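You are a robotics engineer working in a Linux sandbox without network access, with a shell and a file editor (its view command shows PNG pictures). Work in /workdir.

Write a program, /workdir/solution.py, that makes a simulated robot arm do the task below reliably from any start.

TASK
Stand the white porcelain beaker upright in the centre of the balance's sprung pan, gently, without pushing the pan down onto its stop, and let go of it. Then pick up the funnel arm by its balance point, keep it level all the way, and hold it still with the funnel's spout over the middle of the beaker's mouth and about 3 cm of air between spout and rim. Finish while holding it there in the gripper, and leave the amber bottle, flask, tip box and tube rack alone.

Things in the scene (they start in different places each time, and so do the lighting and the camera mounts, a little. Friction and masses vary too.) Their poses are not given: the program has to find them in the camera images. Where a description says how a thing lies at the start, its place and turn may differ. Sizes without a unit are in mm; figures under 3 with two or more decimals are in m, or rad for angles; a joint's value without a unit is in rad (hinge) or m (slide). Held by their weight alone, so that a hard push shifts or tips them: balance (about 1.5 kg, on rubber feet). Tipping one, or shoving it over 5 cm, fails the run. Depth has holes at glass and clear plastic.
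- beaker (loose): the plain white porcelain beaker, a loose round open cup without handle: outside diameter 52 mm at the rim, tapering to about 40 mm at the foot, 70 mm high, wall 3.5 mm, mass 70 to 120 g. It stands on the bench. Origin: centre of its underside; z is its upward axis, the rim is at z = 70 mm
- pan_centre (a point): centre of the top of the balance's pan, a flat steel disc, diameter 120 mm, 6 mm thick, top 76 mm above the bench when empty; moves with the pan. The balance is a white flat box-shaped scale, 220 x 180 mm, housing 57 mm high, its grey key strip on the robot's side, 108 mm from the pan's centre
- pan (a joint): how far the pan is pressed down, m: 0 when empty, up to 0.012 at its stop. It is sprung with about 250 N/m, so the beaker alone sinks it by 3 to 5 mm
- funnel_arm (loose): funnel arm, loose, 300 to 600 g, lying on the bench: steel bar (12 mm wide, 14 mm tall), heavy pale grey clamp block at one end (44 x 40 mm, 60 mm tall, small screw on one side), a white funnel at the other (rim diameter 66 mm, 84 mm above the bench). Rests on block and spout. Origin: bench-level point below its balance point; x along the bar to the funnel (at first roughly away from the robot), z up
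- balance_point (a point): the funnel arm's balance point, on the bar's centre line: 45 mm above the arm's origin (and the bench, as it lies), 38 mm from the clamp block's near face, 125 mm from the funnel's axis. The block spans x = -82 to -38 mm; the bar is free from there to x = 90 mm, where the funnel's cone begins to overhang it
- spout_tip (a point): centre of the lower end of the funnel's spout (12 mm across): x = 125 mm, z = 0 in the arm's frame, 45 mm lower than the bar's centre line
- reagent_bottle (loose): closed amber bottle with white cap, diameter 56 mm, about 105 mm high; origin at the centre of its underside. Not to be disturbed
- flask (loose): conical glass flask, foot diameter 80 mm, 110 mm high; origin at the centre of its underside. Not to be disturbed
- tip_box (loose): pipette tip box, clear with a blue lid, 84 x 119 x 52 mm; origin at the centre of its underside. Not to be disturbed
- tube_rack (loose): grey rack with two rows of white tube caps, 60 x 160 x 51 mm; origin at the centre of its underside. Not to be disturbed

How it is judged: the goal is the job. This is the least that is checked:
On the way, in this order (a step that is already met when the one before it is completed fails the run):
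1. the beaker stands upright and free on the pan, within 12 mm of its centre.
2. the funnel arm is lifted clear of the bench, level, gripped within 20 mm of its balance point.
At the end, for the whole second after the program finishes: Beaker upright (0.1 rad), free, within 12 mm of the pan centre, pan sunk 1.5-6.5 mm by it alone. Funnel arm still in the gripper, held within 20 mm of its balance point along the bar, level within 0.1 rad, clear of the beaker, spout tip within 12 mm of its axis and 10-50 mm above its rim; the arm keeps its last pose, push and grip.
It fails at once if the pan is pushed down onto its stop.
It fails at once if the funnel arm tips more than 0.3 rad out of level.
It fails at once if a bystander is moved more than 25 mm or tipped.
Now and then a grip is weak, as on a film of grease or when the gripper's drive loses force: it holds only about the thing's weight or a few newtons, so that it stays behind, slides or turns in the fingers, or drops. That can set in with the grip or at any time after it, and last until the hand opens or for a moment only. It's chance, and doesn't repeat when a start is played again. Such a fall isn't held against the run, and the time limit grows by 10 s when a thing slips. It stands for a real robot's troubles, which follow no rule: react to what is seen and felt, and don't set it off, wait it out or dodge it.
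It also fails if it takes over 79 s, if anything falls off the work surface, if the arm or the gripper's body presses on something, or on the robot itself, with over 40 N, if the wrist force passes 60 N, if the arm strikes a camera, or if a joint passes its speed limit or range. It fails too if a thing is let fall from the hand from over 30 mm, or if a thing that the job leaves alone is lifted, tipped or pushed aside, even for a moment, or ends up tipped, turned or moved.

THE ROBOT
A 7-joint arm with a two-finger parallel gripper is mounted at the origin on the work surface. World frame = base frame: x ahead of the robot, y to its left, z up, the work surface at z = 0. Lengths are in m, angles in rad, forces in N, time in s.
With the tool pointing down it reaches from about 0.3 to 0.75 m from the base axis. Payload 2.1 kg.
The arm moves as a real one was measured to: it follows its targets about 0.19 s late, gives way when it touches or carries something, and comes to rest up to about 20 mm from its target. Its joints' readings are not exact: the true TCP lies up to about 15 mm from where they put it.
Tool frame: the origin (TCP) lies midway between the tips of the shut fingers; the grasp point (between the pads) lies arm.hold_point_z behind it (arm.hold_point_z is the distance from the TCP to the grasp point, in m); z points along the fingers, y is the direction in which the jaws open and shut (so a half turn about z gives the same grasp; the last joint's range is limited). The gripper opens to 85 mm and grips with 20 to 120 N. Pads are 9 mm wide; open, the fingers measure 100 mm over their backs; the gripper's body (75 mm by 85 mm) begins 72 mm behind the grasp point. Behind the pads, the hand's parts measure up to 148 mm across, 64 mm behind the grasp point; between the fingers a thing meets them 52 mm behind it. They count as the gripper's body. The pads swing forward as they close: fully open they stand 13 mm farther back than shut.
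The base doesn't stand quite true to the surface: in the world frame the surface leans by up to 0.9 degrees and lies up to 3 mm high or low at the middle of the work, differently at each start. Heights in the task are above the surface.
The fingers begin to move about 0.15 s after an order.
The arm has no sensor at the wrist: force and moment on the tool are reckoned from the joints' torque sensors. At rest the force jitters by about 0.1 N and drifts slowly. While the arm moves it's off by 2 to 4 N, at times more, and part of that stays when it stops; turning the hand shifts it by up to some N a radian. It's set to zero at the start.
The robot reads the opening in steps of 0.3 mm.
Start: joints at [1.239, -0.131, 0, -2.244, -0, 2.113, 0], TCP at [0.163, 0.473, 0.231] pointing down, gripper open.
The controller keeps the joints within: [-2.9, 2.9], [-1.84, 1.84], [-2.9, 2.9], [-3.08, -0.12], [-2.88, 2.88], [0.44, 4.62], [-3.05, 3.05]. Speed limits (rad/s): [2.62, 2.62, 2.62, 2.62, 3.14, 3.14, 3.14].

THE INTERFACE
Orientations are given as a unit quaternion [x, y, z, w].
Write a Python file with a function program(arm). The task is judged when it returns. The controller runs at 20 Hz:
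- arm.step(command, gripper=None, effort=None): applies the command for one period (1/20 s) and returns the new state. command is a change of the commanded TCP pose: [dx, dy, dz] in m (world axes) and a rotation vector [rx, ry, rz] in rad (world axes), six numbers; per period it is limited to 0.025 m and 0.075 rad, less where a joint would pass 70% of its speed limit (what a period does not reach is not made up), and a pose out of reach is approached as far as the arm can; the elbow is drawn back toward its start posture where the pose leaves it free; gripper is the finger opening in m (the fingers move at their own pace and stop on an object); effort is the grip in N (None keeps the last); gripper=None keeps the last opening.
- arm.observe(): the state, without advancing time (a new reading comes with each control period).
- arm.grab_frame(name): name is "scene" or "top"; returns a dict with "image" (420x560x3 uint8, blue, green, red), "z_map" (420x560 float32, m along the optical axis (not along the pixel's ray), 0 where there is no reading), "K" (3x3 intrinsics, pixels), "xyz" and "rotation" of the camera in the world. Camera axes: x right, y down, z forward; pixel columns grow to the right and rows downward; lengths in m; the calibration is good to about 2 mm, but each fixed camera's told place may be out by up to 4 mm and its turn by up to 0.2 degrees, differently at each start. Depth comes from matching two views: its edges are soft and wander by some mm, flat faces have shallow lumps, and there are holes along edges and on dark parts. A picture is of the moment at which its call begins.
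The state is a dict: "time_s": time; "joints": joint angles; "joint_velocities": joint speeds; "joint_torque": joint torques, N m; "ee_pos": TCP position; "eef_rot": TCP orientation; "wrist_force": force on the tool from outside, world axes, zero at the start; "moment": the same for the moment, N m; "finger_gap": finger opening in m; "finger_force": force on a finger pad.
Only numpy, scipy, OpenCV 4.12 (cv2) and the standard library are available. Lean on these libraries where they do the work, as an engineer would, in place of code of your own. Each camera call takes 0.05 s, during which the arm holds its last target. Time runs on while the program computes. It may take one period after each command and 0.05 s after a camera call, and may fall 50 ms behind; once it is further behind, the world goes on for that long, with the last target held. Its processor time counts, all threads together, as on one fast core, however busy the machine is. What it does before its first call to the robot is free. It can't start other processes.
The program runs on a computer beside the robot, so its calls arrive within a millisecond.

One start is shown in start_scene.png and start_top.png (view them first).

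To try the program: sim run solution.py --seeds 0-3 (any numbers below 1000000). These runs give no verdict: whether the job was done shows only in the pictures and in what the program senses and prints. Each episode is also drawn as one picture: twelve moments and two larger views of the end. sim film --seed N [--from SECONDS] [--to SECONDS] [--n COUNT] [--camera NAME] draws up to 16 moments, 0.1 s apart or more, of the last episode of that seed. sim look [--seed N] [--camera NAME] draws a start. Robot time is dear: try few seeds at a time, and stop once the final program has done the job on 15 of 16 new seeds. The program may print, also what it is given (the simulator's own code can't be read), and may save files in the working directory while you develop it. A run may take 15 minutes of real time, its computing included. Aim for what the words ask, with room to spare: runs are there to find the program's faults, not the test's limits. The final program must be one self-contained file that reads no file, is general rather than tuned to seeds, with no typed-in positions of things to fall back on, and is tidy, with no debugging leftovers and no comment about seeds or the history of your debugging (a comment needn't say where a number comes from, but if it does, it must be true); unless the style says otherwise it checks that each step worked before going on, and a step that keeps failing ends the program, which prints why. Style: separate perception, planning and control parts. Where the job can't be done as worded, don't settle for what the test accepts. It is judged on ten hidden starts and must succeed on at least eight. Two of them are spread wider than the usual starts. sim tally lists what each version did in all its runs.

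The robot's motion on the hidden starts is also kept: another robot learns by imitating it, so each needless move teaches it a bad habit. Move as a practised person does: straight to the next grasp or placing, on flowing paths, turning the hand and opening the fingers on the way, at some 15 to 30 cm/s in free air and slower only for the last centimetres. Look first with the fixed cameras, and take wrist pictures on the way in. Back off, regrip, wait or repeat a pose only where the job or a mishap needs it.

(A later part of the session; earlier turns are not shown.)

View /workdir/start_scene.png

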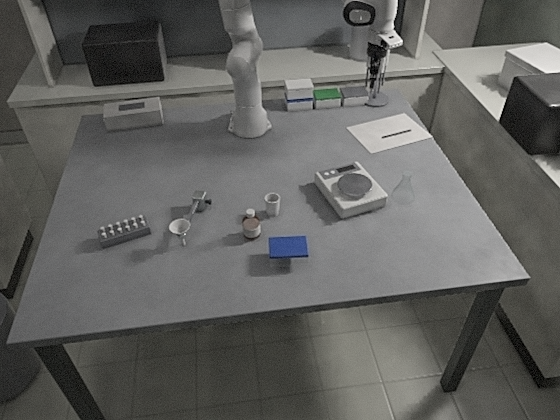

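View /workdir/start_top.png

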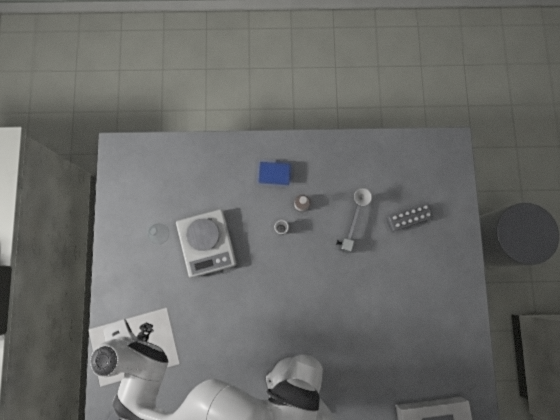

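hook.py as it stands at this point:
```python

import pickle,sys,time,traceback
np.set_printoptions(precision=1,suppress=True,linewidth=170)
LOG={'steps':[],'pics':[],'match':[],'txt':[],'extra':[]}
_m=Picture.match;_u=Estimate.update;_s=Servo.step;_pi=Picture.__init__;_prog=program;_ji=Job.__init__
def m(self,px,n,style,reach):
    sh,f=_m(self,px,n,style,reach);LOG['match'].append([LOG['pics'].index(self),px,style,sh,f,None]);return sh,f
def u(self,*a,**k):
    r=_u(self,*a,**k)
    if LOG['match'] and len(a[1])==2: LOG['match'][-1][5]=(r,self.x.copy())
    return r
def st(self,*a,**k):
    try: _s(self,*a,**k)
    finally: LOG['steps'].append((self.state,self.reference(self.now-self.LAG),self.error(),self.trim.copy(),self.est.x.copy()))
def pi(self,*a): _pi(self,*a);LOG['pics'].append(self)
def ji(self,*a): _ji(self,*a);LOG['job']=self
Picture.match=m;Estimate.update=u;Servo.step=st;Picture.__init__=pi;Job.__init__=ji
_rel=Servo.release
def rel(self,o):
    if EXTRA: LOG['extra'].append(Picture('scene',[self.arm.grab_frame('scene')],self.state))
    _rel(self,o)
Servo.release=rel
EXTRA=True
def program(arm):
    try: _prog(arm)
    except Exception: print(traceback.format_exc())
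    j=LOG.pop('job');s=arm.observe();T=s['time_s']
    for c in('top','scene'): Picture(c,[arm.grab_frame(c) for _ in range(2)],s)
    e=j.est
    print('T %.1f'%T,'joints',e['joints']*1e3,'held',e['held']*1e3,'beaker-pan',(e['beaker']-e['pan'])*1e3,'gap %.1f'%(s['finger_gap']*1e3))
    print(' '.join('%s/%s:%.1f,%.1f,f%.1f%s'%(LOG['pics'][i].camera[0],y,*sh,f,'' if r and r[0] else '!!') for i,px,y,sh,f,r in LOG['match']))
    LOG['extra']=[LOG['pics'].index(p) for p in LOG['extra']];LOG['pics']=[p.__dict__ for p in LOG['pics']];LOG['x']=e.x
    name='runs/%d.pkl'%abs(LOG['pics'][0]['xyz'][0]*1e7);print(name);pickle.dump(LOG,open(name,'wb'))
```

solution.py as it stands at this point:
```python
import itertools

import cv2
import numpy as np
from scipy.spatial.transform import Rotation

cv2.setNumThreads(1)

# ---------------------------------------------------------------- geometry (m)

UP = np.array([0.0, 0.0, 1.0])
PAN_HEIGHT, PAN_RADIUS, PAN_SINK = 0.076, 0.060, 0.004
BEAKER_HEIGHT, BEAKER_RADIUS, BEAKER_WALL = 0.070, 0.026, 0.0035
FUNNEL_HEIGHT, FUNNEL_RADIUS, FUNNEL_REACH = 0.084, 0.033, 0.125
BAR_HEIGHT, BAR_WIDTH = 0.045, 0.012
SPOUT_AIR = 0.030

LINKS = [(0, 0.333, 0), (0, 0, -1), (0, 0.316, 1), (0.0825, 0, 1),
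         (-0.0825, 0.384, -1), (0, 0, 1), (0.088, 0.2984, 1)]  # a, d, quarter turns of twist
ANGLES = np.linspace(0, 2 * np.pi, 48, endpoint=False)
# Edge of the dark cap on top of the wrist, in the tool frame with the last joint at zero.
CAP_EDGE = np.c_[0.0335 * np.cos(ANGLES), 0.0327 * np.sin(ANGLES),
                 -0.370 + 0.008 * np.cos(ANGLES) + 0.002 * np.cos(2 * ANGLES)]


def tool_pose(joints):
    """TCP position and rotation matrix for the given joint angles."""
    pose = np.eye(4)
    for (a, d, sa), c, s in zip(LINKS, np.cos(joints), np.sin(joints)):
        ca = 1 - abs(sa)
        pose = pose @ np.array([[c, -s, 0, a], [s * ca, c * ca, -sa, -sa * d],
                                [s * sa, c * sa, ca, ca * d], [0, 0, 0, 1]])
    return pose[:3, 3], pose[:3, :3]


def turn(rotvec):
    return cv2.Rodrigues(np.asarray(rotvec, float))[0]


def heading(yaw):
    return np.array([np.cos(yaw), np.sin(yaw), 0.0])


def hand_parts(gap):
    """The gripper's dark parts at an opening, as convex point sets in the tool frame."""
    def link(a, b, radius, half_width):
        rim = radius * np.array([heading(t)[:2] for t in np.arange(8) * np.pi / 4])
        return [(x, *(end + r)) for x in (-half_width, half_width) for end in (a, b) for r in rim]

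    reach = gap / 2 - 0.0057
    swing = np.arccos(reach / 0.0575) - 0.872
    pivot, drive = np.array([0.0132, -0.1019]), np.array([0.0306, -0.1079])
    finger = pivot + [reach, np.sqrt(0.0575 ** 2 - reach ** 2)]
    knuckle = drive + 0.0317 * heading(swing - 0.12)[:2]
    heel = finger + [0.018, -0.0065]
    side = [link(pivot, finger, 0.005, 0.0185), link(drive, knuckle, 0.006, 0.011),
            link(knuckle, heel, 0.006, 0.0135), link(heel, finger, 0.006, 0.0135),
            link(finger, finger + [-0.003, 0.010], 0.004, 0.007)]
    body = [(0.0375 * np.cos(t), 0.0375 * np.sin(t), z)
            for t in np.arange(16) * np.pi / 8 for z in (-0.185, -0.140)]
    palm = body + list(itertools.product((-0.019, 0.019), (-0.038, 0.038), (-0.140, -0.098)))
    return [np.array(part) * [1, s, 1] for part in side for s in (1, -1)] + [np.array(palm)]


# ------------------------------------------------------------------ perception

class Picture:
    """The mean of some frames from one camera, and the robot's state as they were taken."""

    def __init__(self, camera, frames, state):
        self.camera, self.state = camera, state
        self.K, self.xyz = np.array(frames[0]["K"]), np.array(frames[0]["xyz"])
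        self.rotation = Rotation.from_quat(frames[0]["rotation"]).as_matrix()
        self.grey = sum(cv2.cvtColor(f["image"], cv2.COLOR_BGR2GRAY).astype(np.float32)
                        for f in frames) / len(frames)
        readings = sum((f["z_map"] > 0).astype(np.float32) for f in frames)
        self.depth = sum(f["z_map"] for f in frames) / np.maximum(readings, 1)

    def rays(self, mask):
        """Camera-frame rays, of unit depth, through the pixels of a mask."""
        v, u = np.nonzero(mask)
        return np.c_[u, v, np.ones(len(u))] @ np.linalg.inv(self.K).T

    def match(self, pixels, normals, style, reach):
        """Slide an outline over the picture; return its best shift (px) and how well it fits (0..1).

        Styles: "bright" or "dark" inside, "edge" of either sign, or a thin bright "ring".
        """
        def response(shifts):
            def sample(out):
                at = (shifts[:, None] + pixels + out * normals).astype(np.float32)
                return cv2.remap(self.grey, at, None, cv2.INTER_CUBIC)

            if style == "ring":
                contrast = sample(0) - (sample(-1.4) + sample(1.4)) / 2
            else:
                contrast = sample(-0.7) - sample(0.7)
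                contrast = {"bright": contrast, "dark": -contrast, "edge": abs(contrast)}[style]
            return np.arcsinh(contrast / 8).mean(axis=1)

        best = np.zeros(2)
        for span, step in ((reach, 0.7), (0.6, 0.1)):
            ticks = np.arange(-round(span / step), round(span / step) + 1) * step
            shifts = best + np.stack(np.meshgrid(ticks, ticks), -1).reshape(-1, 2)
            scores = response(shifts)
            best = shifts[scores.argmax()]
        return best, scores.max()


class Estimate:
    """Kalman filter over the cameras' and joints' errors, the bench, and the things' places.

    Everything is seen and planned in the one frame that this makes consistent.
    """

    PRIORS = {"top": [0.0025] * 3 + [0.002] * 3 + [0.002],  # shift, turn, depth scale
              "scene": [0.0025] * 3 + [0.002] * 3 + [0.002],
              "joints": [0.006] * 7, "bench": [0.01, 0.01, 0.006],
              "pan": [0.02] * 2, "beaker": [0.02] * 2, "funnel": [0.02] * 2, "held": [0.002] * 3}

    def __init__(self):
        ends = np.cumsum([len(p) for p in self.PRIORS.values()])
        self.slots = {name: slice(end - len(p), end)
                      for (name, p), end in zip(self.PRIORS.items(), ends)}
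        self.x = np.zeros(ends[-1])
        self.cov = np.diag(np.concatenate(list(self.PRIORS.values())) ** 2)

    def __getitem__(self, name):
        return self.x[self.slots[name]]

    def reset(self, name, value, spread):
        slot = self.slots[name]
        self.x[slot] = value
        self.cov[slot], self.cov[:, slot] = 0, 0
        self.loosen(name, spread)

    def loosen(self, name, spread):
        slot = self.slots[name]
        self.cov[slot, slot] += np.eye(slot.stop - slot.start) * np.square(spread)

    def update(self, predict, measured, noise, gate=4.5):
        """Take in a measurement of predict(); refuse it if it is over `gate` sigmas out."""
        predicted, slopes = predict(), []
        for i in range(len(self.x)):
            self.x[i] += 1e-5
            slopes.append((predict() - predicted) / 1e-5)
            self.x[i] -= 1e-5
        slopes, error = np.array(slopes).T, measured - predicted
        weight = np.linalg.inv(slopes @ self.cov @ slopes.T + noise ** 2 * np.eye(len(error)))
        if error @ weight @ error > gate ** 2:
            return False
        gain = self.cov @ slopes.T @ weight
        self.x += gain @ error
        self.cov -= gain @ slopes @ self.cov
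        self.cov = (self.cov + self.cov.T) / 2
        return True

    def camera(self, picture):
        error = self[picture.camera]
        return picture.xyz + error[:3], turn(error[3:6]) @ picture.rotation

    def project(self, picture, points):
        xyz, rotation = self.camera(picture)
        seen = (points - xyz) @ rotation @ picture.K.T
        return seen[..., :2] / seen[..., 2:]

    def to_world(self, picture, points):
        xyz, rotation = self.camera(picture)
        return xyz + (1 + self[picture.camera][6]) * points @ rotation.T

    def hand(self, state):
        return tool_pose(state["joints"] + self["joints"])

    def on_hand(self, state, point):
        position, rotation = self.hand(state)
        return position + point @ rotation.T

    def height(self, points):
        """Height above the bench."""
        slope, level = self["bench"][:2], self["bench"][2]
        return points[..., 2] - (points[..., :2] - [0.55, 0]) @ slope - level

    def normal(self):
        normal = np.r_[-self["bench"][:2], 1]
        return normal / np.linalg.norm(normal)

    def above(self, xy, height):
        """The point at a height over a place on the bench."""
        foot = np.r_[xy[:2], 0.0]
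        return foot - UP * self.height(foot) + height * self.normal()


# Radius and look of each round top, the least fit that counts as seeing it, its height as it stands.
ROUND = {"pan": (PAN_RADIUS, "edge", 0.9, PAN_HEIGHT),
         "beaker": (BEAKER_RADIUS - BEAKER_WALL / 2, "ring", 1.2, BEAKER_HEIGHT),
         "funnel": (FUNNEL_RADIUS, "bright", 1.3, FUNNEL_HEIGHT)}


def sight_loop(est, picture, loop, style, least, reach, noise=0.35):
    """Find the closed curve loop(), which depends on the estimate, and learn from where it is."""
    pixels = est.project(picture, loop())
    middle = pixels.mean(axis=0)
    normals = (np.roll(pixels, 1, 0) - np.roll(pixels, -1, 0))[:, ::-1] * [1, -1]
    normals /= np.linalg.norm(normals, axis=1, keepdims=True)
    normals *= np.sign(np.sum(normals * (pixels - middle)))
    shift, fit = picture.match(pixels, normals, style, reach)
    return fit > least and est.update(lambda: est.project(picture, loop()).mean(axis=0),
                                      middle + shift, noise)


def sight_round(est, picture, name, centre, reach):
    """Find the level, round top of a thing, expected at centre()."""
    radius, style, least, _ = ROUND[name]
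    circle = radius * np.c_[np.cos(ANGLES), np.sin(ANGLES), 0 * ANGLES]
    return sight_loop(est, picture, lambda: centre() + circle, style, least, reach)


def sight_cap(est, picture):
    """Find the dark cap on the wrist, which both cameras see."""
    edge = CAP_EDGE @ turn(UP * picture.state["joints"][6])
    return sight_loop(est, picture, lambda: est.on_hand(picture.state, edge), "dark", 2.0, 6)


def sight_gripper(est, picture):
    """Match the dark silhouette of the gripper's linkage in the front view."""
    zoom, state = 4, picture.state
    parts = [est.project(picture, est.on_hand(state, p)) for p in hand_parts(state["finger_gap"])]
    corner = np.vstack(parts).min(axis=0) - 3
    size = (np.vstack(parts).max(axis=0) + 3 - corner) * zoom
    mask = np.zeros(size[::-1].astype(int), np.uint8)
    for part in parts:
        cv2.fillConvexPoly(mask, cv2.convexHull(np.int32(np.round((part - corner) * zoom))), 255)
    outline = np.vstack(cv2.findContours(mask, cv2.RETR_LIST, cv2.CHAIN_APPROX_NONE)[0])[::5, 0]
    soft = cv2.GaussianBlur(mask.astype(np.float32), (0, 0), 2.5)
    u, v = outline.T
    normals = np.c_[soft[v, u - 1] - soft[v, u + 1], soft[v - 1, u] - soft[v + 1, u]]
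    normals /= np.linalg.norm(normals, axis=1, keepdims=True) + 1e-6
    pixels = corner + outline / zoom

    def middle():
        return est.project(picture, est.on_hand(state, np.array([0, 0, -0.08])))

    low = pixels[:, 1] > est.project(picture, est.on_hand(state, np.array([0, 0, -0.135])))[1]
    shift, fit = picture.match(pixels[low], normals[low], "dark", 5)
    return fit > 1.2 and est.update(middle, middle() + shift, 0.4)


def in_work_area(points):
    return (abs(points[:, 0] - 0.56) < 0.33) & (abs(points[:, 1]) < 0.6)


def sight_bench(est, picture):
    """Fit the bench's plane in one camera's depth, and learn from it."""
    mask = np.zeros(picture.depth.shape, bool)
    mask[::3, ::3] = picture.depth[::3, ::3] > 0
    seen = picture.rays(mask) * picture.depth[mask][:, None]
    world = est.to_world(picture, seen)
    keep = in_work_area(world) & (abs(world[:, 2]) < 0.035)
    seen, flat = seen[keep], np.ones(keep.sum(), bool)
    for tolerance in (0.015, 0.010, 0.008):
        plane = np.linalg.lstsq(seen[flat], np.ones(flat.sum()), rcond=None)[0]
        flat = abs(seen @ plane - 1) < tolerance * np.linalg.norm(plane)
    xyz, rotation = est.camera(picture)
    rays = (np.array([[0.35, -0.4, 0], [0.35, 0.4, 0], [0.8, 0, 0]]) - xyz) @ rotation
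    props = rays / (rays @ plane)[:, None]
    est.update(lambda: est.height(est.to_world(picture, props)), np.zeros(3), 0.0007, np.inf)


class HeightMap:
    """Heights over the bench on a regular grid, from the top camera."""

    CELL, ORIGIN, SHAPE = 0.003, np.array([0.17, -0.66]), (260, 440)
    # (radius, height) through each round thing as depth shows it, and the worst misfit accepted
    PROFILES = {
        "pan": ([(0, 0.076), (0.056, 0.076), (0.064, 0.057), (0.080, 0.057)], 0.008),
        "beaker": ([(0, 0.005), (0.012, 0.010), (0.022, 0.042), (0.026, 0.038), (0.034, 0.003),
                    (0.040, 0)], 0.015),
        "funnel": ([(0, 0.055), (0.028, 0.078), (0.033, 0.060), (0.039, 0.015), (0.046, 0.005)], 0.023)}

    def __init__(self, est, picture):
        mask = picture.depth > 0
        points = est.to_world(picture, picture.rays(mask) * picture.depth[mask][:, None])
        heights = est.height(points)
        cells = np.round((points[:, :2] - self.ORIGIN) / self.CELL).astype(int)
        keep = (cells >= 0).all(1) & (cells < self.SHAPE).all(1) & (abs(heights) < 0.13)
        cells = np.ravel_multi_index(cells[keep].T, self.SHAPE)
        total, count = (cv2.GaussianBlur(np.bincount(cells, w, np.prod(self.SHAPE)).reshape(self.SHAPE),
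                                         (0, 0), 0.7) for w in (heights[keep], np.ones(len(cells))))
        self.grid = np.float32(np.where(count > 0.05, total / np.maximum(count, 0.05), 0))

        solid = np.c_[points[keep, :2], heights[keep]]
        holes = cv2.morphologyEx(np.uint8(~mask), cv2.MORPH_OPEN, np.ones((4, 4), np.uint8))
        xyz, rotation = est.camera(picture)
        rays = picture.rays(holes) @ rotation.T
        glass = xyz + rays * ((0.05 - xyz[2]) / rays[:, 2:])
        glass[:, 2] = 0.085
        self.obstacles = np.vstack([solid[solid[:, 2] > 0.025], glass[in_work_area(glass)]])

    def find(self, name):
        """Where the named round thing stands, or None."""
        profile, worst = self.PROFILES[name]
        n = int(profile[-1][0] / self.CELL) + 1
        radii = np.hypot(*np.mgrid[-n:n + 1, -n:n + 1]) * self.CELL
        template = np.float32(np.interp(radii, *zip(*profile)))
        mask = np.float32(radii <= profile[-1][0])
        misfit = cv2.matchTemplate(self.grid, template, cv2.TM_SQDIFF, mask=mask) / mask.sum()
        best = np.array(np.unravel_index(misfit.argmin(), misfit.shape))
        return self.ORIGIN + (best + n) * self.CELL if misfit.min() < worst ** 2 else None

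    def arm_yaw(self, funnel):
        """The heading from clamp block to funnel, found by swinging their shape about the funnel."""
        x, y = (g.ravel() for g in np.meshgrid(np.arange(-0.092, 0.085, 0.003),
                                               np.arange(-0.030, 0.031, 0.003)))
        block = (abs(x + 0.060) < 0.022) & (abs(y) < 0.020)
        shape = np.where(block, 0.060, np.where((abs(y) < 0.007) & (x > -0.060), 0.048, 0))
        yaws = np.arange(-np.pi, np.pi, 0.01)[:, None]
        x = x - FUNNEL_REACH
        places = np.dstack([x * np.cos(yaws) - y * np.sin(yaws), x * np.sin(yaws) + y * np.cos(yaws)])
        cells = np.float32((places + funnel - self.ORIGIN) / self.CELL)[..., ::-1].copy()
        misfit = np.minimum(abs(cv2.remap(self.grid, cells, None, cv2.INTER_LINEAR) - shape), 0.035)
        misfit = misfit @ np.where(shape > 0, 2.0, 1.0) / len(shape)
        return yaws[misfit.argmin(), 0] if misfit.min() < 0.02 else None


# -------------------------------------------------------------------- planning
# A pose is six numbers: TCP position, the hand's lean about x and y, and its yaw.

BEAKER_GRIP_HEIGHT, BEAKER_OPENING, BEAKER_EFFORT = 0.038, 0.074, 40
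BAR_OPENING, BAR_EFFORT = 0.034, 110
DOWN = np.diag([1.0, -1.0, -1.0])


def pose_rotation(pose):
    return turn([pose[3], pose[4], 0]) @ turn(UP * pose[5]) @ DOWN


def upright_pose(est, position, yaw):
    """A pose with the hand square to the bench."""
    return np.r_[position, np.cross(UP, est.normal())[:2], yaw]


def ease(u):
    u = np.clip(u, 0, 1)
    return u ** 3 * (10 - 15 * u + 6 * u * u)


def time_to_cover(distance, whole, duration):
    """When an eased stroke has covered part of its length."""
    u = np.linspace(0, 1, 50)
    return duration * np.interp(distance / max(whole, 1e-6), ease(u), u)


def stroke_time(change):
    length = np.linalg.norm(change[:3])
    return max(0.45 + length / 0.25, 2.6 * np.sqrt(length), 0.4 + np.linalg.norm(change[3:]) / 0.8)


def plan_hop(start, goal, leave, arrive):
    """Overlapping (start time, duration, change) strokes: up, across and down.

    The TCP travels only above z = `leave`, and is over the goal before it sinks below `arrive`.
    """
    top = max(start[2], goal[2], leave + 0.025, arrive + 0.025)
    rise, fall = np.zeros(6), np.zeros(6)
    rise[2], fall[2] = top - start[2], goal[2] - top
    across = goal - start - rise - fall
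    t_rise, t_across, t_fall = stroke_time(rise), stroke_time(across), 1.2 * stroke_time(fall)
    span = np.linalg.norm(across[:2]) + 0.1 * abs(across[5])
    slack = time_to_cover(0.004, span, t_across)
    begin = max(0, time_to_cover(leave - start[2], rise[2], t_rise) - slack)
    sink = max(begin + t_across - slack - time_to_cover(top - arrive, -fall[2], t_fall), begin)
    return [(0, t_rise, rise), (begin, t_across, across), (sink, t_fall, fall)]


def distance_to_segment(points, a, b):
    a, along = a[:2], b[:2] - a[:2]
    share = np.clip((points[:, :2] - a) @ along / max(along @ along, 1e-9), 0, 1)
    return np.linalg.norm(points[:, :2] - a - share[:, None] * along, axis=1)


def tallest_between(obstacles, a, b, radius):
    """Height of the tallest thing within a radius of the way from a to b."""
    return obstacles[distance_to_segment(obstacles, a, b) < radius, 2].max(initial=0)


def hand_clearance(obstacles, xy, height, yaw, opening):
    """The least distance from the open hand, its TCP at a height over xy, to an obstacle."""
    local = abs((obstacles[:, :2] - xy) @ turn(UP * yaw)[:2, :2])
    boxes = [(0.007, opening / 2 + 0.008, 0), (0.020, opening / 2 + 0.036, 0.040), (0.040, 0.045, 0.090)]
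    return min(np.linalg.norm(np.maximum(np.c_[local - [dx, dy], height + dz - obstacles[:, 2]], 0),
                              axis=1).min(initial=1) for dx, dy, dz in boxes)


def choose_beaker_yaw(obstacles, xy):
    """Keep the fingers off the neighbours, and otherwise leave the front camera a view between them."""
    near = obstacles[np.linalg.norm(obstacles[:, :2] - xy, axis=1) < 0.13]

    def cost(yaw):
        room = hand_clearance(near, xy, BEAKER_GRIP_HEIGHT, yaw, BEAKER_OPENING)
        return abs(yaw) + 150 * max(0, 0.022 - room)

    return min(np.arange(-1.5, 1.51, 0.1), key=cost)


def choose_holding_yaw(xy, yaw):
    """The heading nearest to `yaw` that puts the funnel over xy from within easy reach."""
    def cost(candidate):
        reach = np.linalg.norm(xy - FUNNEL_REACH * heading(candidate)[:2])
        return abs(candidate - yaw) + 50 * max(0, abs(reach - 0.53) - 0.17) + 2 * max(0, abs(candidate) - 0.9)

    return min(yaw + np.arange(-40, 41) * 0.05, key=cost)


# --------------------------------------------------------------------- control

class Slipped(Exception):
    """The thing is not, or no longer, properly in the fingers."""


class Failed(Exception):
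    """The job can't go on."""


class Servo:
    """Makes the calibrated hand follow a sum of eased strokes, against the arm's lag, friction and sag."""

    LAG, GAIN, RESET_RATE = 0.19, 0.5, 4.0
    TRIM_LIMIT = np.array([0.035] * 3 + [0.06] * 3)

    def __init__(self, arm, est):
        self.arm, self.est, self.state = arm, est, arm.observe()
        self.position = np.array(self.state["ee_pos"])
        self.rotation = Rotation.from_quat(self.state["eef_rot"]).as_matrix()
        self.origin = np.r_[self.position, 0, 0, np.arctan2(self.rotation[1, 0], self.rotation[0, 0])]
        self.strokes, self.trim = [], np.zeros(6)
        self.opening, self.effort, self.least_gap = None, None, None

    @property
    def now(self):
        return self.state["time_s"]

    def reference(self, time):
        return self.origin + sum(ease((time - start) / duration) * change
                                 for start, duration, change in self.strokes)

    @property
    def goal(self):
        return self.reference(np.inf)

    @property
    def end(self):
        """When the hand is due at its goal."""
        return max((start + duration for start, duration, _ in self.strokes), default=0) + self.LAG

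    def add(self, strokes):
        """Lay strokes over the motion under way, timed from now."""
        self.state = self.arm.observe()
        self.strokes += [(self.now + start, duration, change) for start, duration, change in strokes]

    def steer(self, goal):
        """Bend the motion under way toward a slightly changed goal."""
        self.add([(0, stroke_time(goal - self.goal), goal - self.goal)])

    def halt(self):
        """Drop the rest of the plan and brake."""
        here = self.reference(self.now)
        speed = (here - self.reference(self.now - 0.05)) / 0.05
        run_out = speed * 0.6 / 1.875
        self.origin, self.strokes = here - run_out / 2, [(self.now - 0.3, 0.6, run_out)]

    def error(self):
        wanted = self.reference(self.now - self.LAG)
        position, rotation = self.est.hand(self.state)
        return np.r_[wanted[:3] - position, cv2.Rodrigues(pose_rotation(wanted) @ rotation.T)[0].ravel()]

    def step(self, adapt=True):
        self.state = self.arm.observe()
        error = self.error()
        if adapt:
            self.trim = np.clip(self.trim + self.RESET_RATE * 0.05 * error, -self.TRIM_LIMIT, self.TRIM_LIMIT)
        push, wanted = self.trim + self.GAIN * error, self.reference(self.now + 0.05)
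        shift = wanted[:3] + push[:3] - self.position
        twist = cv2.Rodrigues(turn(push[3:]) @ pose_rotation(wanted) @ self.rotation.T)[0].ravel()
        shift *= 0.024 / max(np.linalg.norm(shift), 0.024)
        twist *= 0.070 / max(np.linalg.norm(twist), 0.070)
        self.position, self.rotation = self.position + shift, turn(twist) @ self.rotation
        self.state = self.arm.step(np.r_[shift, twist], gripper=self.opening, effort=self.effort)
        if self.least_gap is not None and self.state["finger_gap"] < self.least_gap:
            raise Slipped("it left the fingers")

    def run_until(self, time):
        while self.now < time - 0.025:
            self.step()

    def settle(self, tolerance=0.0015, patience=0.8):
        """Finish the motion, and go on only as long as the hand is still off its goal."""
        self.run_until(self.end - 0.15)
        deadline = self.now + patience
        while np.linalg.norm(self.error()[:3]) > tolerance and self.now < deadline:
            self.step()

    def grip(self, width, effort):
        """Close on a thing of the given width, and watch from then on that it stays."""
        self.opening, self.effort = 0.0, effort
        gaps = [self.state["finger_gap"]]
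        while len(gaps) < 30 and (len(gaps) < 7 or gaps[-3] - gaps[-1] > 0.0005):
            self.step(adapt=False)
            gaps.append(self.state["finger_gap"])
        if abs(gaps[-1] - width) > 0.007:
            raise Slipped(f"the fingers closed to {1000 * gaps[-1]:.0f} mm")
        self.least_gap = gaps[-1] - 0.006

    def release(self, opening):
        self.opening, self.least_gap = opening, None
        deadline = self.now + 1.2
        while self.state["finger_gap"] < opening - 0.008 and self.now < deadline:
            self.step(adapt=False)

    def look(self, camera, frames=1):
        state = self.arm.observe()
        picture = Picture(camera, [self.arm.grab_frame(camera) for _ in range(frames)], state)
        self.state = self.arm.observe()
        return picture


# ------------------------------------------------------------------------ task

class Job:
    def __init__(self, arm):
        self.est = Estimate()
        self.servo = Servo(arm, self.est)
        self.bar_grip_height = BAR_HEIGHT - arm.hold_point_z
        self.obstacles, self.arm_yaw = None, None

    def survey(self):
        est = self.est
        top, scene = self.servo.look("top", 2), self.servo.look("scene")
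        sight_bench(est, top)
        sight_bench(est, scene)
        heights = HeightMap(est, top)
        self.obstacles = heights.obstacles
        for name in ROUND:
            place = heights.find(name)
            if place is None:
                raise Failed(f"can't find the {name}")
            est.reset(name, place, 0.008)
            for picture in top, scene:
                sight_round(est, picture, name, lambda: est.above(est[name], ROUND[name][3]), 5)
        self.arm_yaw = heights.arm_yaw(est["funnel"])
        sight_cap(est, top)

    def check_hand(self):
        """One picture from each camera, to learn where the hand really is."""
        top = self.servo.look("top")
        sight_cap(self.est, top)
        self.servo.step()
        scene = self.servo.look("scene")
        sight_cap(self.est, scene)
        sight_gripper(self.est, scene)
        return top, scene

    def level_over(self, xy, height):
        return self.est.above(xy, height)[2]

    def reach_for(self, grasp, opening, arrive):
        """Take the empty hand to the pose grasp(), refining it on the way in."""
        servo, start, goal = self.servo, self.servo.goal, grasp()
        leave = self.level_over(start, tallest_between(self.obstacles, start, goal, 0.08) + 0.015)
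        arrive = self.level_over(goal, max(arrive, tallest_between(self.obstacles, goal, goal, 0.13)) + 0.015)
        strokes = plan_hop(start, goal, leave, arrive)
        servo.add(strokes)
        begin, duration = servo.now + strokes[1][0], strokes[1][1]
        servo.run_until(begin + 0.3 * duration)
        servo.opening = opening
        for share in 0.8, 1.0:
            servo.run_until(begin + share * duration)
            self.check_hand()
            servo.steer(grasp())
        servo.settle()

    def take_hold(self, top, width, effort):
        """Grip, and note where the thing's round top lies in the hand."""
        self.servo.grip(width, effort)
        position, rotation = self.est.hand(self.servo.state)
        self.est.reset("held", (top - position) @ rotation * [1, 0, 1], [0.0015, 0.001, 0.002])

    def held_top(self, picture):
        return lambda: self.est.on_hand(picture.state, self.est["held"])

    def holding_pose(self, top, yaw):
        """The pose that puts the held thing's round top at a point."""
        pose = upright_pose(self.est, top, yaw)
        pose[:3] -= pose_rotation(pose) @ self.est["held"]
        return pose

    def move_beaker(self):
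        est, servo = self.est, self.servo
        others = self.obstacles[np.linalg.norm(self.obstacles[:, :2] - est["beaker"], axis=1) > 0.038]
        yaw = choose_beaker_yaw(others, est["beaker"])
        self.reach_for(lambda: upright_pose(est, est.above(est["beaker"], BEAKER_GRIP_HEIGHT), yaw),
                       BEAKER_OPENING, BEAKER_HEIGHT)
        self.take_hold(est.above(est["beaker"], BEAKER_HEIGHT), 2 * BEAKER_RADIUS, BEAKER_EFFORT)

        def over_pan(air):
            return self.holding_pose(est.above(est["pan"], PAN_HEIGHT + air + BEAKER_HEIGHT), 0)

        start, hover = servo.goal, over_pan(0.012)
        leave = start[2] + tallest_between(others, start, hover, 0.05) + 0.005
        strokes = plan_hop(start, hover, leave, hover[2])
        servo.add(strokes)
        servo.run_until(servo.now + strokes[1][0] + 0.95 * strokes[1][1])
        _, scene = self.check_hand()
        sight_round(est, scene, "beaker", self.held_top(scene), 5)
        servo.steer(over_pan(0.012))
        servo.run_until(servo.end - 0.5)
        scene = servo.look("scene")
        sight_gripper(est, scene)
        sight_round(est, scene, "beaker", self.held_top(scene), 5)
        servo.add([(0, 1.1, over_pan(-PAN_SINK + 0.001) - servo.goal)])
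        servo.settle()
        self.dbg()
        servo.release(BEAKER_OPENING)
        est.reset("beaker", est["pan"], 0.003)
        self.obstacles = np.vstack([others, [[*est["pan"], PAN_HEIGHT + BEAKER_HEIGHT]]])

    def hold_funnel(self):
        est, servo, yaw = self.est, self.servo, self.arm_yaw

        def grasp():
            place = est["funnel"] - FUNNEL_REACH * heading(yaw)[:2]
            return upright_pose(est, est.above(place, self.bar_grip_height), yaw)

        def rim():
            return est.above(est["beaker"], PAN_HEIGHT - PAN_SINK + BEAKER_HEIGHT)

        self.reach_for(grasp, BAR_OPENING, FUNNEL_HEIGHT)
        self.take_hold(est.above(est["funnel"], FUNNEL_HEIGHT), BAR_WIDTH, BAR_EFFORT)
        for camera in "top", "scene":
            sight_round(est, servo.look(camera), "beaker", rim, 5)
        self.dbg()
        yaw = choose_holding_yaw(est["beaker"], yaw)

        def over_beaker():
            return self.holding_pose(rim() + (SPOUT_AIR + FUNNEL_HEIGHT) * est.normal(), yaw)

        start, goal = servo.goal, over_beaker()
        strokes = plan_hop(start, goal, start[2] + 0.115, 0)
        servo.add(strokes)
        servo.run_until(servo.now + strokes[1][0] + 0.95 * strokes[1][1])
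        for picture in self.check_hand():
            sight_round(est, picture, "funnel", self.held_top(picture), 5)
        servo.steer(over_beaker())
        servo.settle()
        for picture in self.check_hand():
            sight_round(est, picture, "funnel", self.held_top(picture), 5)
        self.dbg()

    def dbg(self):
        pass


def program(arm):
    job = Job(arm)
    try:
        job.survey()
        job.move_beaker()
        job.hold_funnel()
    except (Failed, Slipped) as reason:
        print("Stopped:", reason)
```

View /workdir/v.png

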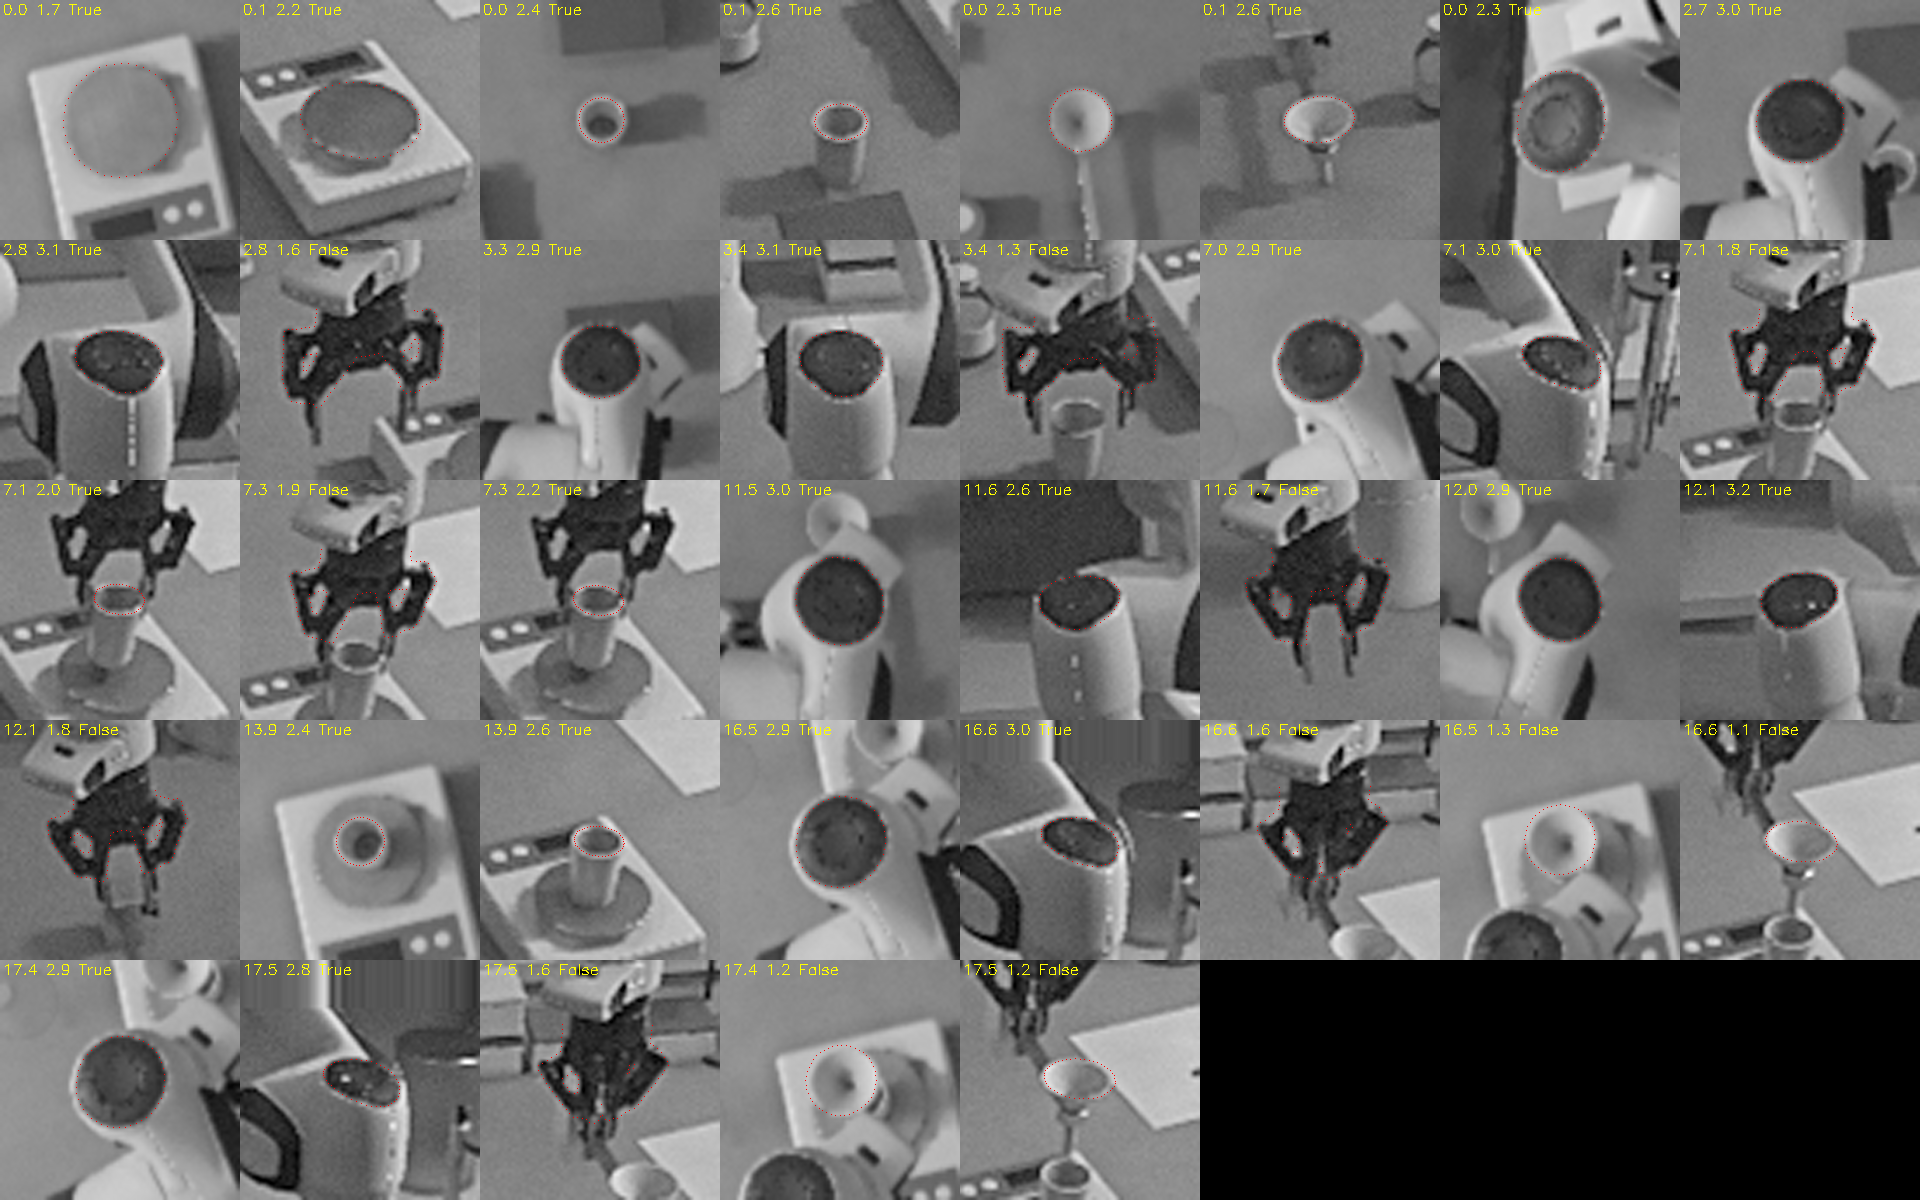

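```bash
cd /workdir; export OMP_NUM_THREADS=1 OPENBLAS_NUM_THREADS=1; cat > id.py <<'E'
import pickle,glob,numpy as np
from scipy.optimize import least_squares
np.set_printoptions(precision=4,suppress=True,linewidth=190)
from scipy.spatial.transform import Rotation as R
from solution import pose_rotation
for fn in sorted(glob.glob('runs/*'))[:2]:
    S=pickle.load(open(fn,'rb'))['steps'];t=np.array([s[0]['time_s'] for s in S]);ref=np.array([s[1] for s in S]);e=np.array([s[2] for s in S]);tr=np.array([s[3] for s in S])
    from scipy.interpolate import CubicSpline
    r=CubicSpline(t+0,ref)
    u=r(np.minimum(t+.19,t[-1]))+tr+.5*np.vstack([e[:1],e[:-1]]);y=ref-e   # u applied over (t-.05,t)
    Y=CubicSpline(t,y)
    for ax in range(6):
        best=[]
        for d in (-.05,-.025,0,.025,.05):
            tt=t[5:-5];v=(Y(tt+d+.04)-Y(tt+d-.04))[:,ax]/.08;a=(Y(tt+d+.06)+Y(tt+d-.06)-2*Y(tt+d))[:,ax]/.0036
            B=np.exp(-((tt[:,None]-np.arange(0,21,2.))/2)**2)
            A=np.c_[v,a,np.tanh(v/.01),B];b=u[5:-5,ax]-Y(tt+d)[:,ax];x=np.linalg.lstsq(A,b)[0];best.append((np.std(A@x-b),d,x[:3]))
        print(ax,*['%.4f d=%.3f %s'%b for b in best[1:4]])
E
python3 id.py
cat > cal.py <<'E'
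import pickle,glob,numpy as np,solution as S
from solution import *
np.set_printoptions(precision=2,suppress=True,linewidth=190)
hp=S.hand_parts
for fn in sorted(glob.glob('runs/*')):
    L=pickle.load(open(fn,'rb'));est=Estimate();est.x=L['x']
    for i,px,y,sh,f,r in L['match']:
        if y=='dark' and len(px)!=48:
            p=Picture.__new__(Picture);p.__dict__=L['pics'][i];S.hand_parts=lambda g:[a-[0,0,.0174] for a in hp(g)]
            def m(px,n,st,re,p=p):
                o=Picture.match(p,px,n,st,re);print(fn,'%.1f'%p.state['time_s'],o[0],'%.2f'%o[1],'gap %.3f'%p.state['finger_gap']);return o[0],0
            p.match=m;sight_gripper(est,p)
E
python3 cal.py
```

```text
0 0.0044 d=-0.025 [ 0.2044  0.0186 -0.    ] 0.0041 d=0.000 [0.1828 0.0157 0.0006] 0.0038 d=0.025 [0.1601 0.0132 0.0011]
1 0.0031 d=-0.025 [ 0.1801  0.0183 -0.0003] 0.0028 d=0.000 [0.1584 0.0149 0.    ] 0.0026 d=0.025 [0.1359 0.0122 0.0004]
2 0.0051 d=-0.025 [0.1734 0.0258 0.0007] 0.0043 d=0.000 [0.1663 0.0222 0.0004] 0.0035 d=0.025 [0.1559 0.019  0.0004]
3 0.0100 d=-0.025 [0.0862 0.0168 0.0033] 0.0097 d=0.000 [0.1002 0.0147 0.0029] 0.0093 d=0.025 [0.1058 0.014  0.0028]
4 0.0117 d=-0.025 [0.0956 0.0184 0.0027] 0.0112 d=0.000 [0.0986 0.016  0.0032] 0.0107 d=0.025 [0.1092 0.0144 0.0027]
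5 0.0050 d=-0.025 [ 0.2328  0.0185 -0.0021] 0.0046 d=0.000 [ 0.21    0.015  -0.0013] 0.0042 d=0.025 [ 0.1855  0.0126 -0.0006]
0 0.0058 d=-0.025 [0.1906 0.0196 0.0014] 0.0056 d=0.000 [0.1819 0.0175 0.0017] 0.0053 d=0.025 [0.1713 0.0153 0.0021]
1 0.0026 d=-0.025 [0.1883 0.0174 0.0006] 0.0023 d=0.000 [0.1653 0.0137 0.0008] 0.0021 d=0.025 [0.1419 0.0106 0.001 ]
2 0.0045 d=-0.025 [ 0.167   0.026  -0.0002] 0.0037 d=0.000 [ 0.1597  0.0226 -0.    ] 0.0030 d=0.025 [0.1492 0.0193 0.0002]
3 0.0081 d=-0.025 [ 0.2092  0.0173 -0.0016] 0.0078 d=0.000 [ 0.2138  0.0147 -0.0015] 0.0075 d=0.025 [ 0.2018  0.014  -0.0009]
4 0.0126 d=-0.025 [0.1131 0.0164 0.002 ] 0.0121 d=0.000 [0.1234 0.0147 0.002 ] 0.0117 d=0.025 [0.1355 0.0129 0.0015]
5 0.0038 d=-0.025 [ 0.1963  0.0139 -0.0017] 0.0037 d=0.000 [ 0.1736  0.0111 -0.001 ] 0.0036 d=0.025 [ 0.1498  0.009  -0.0004]
runs/3326920.pkl 2.8 [ 0.3 -2. ] 1.87 gap 0.074
runs/3326920.pkl 3.4 [ 0.3 -2. ] 1.62 gap 0.074
runs/3326920.pkl 7.1 [-0.4 -1.6] 2.06 gap 0.048
runs/3326920.pkl 7.3 [-0.4 -1.8] 1.96 gap 0.048
runs/3326920.pkl 11.6 [ 0.8 -0.9] 1.78 gap 0.034
runs/3326920.pkl 12.1 [ 1.  -1.5] 1.99 gap 0.034
runs/3326920.pkl 16.6 [-0.9 -1.9] 1.73 gap 0.008
runs/3326920.pkl 17.5 [-0.3 -0.5] 1.67 gap 0.008
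runs/3378048.pkl 3.4 [ 0.7 -1.3] 1.45 gap 0.074
runs/3378048.pkl 4.0 [ 0.4 -1.3] 1.50 gap 0.074
runs/3378048.pkl 8.2 [ 0.6 -1.7] 1.57 gap 0.049
runs/3378048.pkl 8.3 [ 0.5 -1.7] 1.46 gap 0.049
runs/3378048.pkl 13.2 [ 0.8 -1. ] 1.63 gap 0.034
runs/3378048.pkl 13.8 [ 0.6 -1.1] 1.24 gap 0.034
runs/3378048.pkl 18.8 [0. 0.] 1.19 gap 0.008
runs/3378048.pkl 20.2 [-0.2 -1.3] 1.26 gap 0.008
```

```bash
cd /workdir; rm runs/*; python3 - <<'E'
s=open('perc.py').read()
s=s.replace("return [np.array(part) * [1, s, 1] for part in side for s in (1, -1)] + [np.array(palm)]","return [np.array(part) * [1, s, 1] - 0.021 * UP for part in side for s in (1, -1)] + [np.array(palm) - 0.021 * UP]")
s=s.replace("np.array([0, 0, -0.08])","np.array([0, 0, -0.10])").replace("np.array([0, 0, -0.135])","np.array([0, 0, -0.150])").replace("fit > 1.2 and","fit > 1.0 and")
open('perc.py','w').write(s)
s=open('rest.py').read()
a=s.index('def ease');b=s.index('def plan_hop')
s=s[:a]+'''def ease(time, duration):
    """The share of a stroke done at a time: smooth ramps up to a steady speed and down again."""
    ramp = min(RAMP, duration / 2)

    def run_up(t):
        u = np.clip(t / ramp, 0, 1)
        return ramp * (u ** 3 - u ** 4 / 2) + np.maximum(t - ramp, 0)

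    time = np.clip(time, 0, duration)
    return (run_up(time) - run_up(time - duration + ramp)) / (duration - ramp)


def time_to_cover(distance, whole, duration):
    """When a stroke has covered part of its length."""
    times = np.linspace(0, duration, 60)
    return np.interp(distance / max(whole, 1e-6), ease(times, duration), times)


def stroke_time(change):
    length = max(np.linalg.norm(change[:3]), 0.3 * np.linalg.norm(change[3:]))
    return RAMP + length / SPEED if length > RAMP * SPEED else max(0.5, 2 * np.sqrt(length * RAMP / SPEED))


'''+s[b:]
s=s.replace("DOWN = np","SPEED, RAMP = 0.27, 0.7  # cruising speed, and the time taken to reach it\nDOWN = np")
s=s.replace("ease((time - start) / duration)","ease(time - start, duration)")
s=s.replace("    LAG, GAIN, RESET_RATE = 0.19, 0.5, 4.0\n","""    LAG = 0.10  # the hand is due at the reference this long after it is drawn up
    DRAG, INERTIA = 0.15, 0.018  # the arm's response, as a damped mass on a spring (s, s^2)
    GAIN, RESET_RATE, DAMPING = 0.6, 3.5, 0.06
""")
s=s.replace("self.strokes, self.trim = [], np.zeros(6)","self.strokes, self.trim, self.last = [], np.zeros(6), (-1.0, np.zeros(6), self.state)")
a=s.index("        error = self.error()\n        if adapt");b=s.index("        shift = wanted")
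s=s[:a]+'''        error, then = self.error(self.state), self.error(self.previous)
        rate = (error - then) / max(self.now - self.previous["time_s"], 0.05)
        self.previous = self.state
        if adapt:
            self.trim = np.clip(self.trim + self.RESET_RATE * 0.05 * error, -self.TRIM_LIMIT, self.TRIM_LIMIT)
        push = self.trim + self.GAIN * error + self.DAMPING * rate
        before, here, after = (self.reference(self.now - self.LAG + 0.06 + dt) for dt in (-0.04, 0, 0.04))
        wanted = here + self.DRAG * (after - before) / 0.08 + self.INERTIA * (after - 2 * here + before) / 0.04 ** 2
'''+s[b:]
s=s.replace("self.strokes, self.trim, self.last = [], np.zeros(6), (-1.0, np.zeros(6), self.state)","self.strokes, self.trim, self.previous = [], np.zeros(6), self.state")
s=s.replace('''    def error(self):
        wanted = self.reference(self.now - self.LAG)
        position, rotation = self.est.hand(self.state)''','''    def error(self, state):
        wanted = self.reference(state["time_s"] - self.LAG)
        position, rotation = self.est.hand(state)''').replace("self.error()[:3]","self.error(self.state)[:3]")
s=s.replace("run_out = speed * 0.6 / 1.875","run_out = speed * 0.3")
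s=s.replace("tolerance=0.0015, patience=0.8","tolerance=0.002, patience=0.8").replace("abs(gaps[-1] - width) > 0.007","not -0.008 < gaps[-1] - width < 0.004")
open('rest.py','w').write(s)
s=open('hook.py').read().replace("self.error(),","self.error(self.state),").replace("self.est.x.copy()))","self.est.x.copy(),self.position.copy(),self.rotation.copy()))")
open('hook.py','w').write(s)
E
cat perc.py rest.py > solution.py; cat solution.py hook.py > dev.py; sim run dev.py --seeds 2-5
```

```text
seed 2: ran (14.91 s, 0.16 s of it while the program computed)
  peaks (forces smoothed over 0.04 s; joint_speed as a share of its limit): {'wrist_N': 6.08, 'joint_speed': 0.3}
  printed:
    Stopped: it left the fingers
    T 13.4 joints [-2.4  1.8  7.4 -3.7 13.1 -2.7  0. ] held [125.1   0.  -57.7] beaker-pan [-0.2  1.3] gap 0.3
    t/edge:-0.5,-0.5,f1.8 s/edge:0.0,-0.8,f2.1 t/ring:-1.8,1.7,f2.4 s/ring:0.8,-0.2,f2.7 t/bright:-1.4,2.2,f2.6 s/bright:0.6,-0.1,f2.9 t/dark:-0.7,0.0,f2.7 t/dark:-0.7,0.2,f2.9 s/dark:0.1,-0.3,f3.3 s/dark:1.6,-0.9,f1.9 t/dark:0.7,0.0,f3.0 s/dark:-0.2,0.5,f3.2 s/dark:-0.1,-0.2,f1.6 t/dark:0.2,-0.2,f2.9 s/dark:-0.4,0.5,f3.3 s/dark:0.1,0.2,f1.8 s/ring:0.2,-0.8,f2.1 s/dark:0.3,0.4,f1.9 s/ring:0.3,-0.2,f2.1 t/dark:-0.4,-0.4,f3.0 s/dark:0.3,0.2,f3.3 s/dark:0.4,0.3,f1.6 t/dark:0.2,0.0,f2.9 s/dark:-0.1,0.2,f3.1 s/dark:0.0,-0.4,f1.8 t/ring:-0.4,-0.1,f2.5 s/ring:0.1,-0.5,f2.9
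    runs/3212723.pkl
seed 3: ran (18.25 s, 0.2 s of it while the program computed)
  peaks (forces smoothed over 0.04 s; joint_speed as a share of its limit): {'wrist_N': 6.09, 'joint_speed': 0.34}
  printed:
    T 16.7 joints [ 0.2 -0.3  6.5 -3.5  9.7 -4.2  0.7] held [123.5   0.2 -59.3] beaker-pan [-1.3 -0.9] gap 8.0
    t/edge:-0.8,-0.2,f1.8 s/edge:0.2,1.2,f2.1 t/ring:-0.4,1.5,f2.2 s/ring:0.8,-0.8,f2.6 t/bright:-2.0,0.9,f2.2 s/bright:0.3,-0.2,f2.7 t/dark:1.0,0.2,f2.7 t/dark:-0.5,-1.0,f2.9 s/dark:0.1,0.9,f3.2 s/dark:1.6,-0.7,f1.9 t/dark:0.5,0.0,f2.9 s/dark:0.0,0.6,f3.1 s/dark:0.1,-0.4,f1.6 t/dark:0.0,0.0,f2.9 s/dark:-0.6,-0.1,f3.2 s/dark:0.0,1.5,f1.9 s/ring:1.4,-1.5,f1.9 s/dark:-0.5,-0.3,f2.0 s/ring:-0.1,-0.3,f1.9 t/dark:0.0,-0.1,f2.9 s/dark:0.2,0.3,f2.6 s/dark:-0.5,-0.3,f1.8 t/dark:0.0,0.1,f2.9 s/dark:-0.2,-0.1,f3.2 s/dark:-0.1,0.2,f2.0 t/ring:0.2,0.2,f2.4 s/ring:0.0,-0.4,f2.6 t/dark:-0.2,0.1,f2.9 s/dark:-0.2,0.1,f3.1 s/dark:-0.8,0.5,f1.6 t/bright:0.1,0.2,f2.4 s/bright:-0.1,-0.1,f2.4 t/dark:0.0,0.0,f2.9 s/dark:-0.2,0.0,f3.1 s/dark:-0.3,0.4,f1.8 t/bright:0.0,-0.3,f1.6 s/bright:0.0,-0.1,f2.1
    runs/3144311.pkl
seed 4: ran (19.74 s, 0.14 s of it while the program computed)
  peaks (forces smoothed over 0.04 s; joint_speed as a share of its limit): {'wrist_N': 6.57, 'joint_speed': 0.31}
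  printed:
    T 18.2 joints [-0.3 -1.6  5.9 -5.6 14.   1.1  2.1] held [123.7   0.5 -59.9] beaker-pan [ 0.4 -0.6] gap 8.0
    t/edge:-0.2,-0.7,f1.7 s/edge:-0.7,-0.3,f2.0 t/ring:-0.8,1.9,f2.2 s/ring:0.2,0.0,f2.6 t/bright:-1.2,2.1,f2.3 s/bright:0.1,0.0,f2.5 t/dark:0.0,0.2,f2.7 t/dark:-0.8,0.2,f3.0 s/dark:0.1,-0.2,f3.2 s/dark:1.5,-0.1,f1.9 t/dark:0.3,0.4,f2.9 s/dark:0.0,0.3,f3.0 s/dark:0.8,-0.2,f1.7 t/dark:0.1,0.0,f2.9 s/dark:-0.3,0.0,f3.1 s/dark:-0.1,-0.2,f1.8 s/ring:1.2,-0.8,f1.8 s/dark:-0.2,0.2,f1.8 s/ring:0.7,-0.2,f1.6 t/dark:-0.1,0.0,f3.0 s/dark:0.4,0.3,f2.5 s/dark:0.1,0.1,f1.8 t/dark:0.0,0.0,f3.0 s/dark:-0.3,0.0,f3.0 s/dark:0.2,0.2,f1.8 t/ring:0.3,-0.3,f2.2 s/ring:0.0,-0.5,f2.9 t/dark:0.1,0.0,f2.9 s/dark:-0.2,-0.2,f3.2 s/dark:0.1,1.1,f1.6 t/bright:-0.1,-0.6,f1.4 s/bright:-0.6,-0.3,f1.9 t/dark:0.1,0.1,f2.9 s/dark:-0.1,-0.1,f3.2 s/dark:-0.2,0.9,f1.8 t/bright:-0.2,-0.1,f1.0!! s/bright:-0.3,0.0,f1.9
    runs/3337256.pkl
seed 5: ran (21.96 s, 0.16 s of it while the program computed)
  peaks (forces smoothed over 0.04 s; joint_speed as a share of its limit): {'wrist_N': 7.09, 'joint_speed': 0.35}
  printed:
    T 20.5 joints [-3.6 -2.6  7.9 -8.1  7.6 -2.5 -1. ] held [124.6  -0.2 -58.6] beaker-pan [-0.7 -1.3] gap 7.7
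    t/edge:0.8,-0.5,f1.8 s/edge:0.1,0.0,f2.3 t/ring:-1.3,0.7,f2.3 s/ring:-0.6,0.7,f2.4 t/bright:-2.8,0.8,f2.4 s/bright:-0.4,0.4,f2.8 t/dark:1.4,-0.3,f2.7 t/dark:-0.8,-0.5,f2.9 s/dark:-0.1,-1.5,f3.2 s/dark:0.5,-1.1,f1.8 t/dark:0.1,0.1,f2.9 s/dark:-0.1,0.6,f3.3 s/dark:0.4,0.3,f1.8 t/dark:0.2,0.1,f2.8 s/dark:-0.6,0.4,f3.0 s/dark:-0.1,-0.3,f2.0 s/ring:0.7,-0.1,f1.7 s/dark:-0.2,-0.3,f1.9 s/ring:0.2,-0.4,f1.8 t/dark:-0.2,-0.2,f2.9 s/dark:0.0,0.7,f2.5 s/dark:0.6,0.1,f1.8 t/dark:-0.1,0.0,f2.8 s/dark:-0.3,0.1,f3.1 s/dark:0.2,0.5,f1.7 t/ring:0.3,0.1,f2.4 s/ring:-0.1,-0.3,f2.5 t/dark:0.0,0.0,f2.9 s/dark:-0.2,-0.2,f2.5 s/dark:-0.8,1.4,f1.7 t/bright:-0.1,0.0,f0.9!! s/bright:0.2,-0.3,f1.3 t/dark:0.1,-0.1,f2.9 s/dark:0.0,0.1,f2.8 s/dark:-0.5,1.3,f1.6 t/bright:0.0,0.2,f1.0!! s/bright:-0.1,0.1,f1.3
    runs/3275352.pkl
seed 2 drawn, picture: /workdir/pics/film_20_2.png
seed 3 drawn, picture: /workdir/pics/film_20_3.png
seed 4 drawn, picture: /workdir/pics/film_20_4.png
seed 5 drawn, picture: /workdir/pics/film_20_5.png
4 run
```

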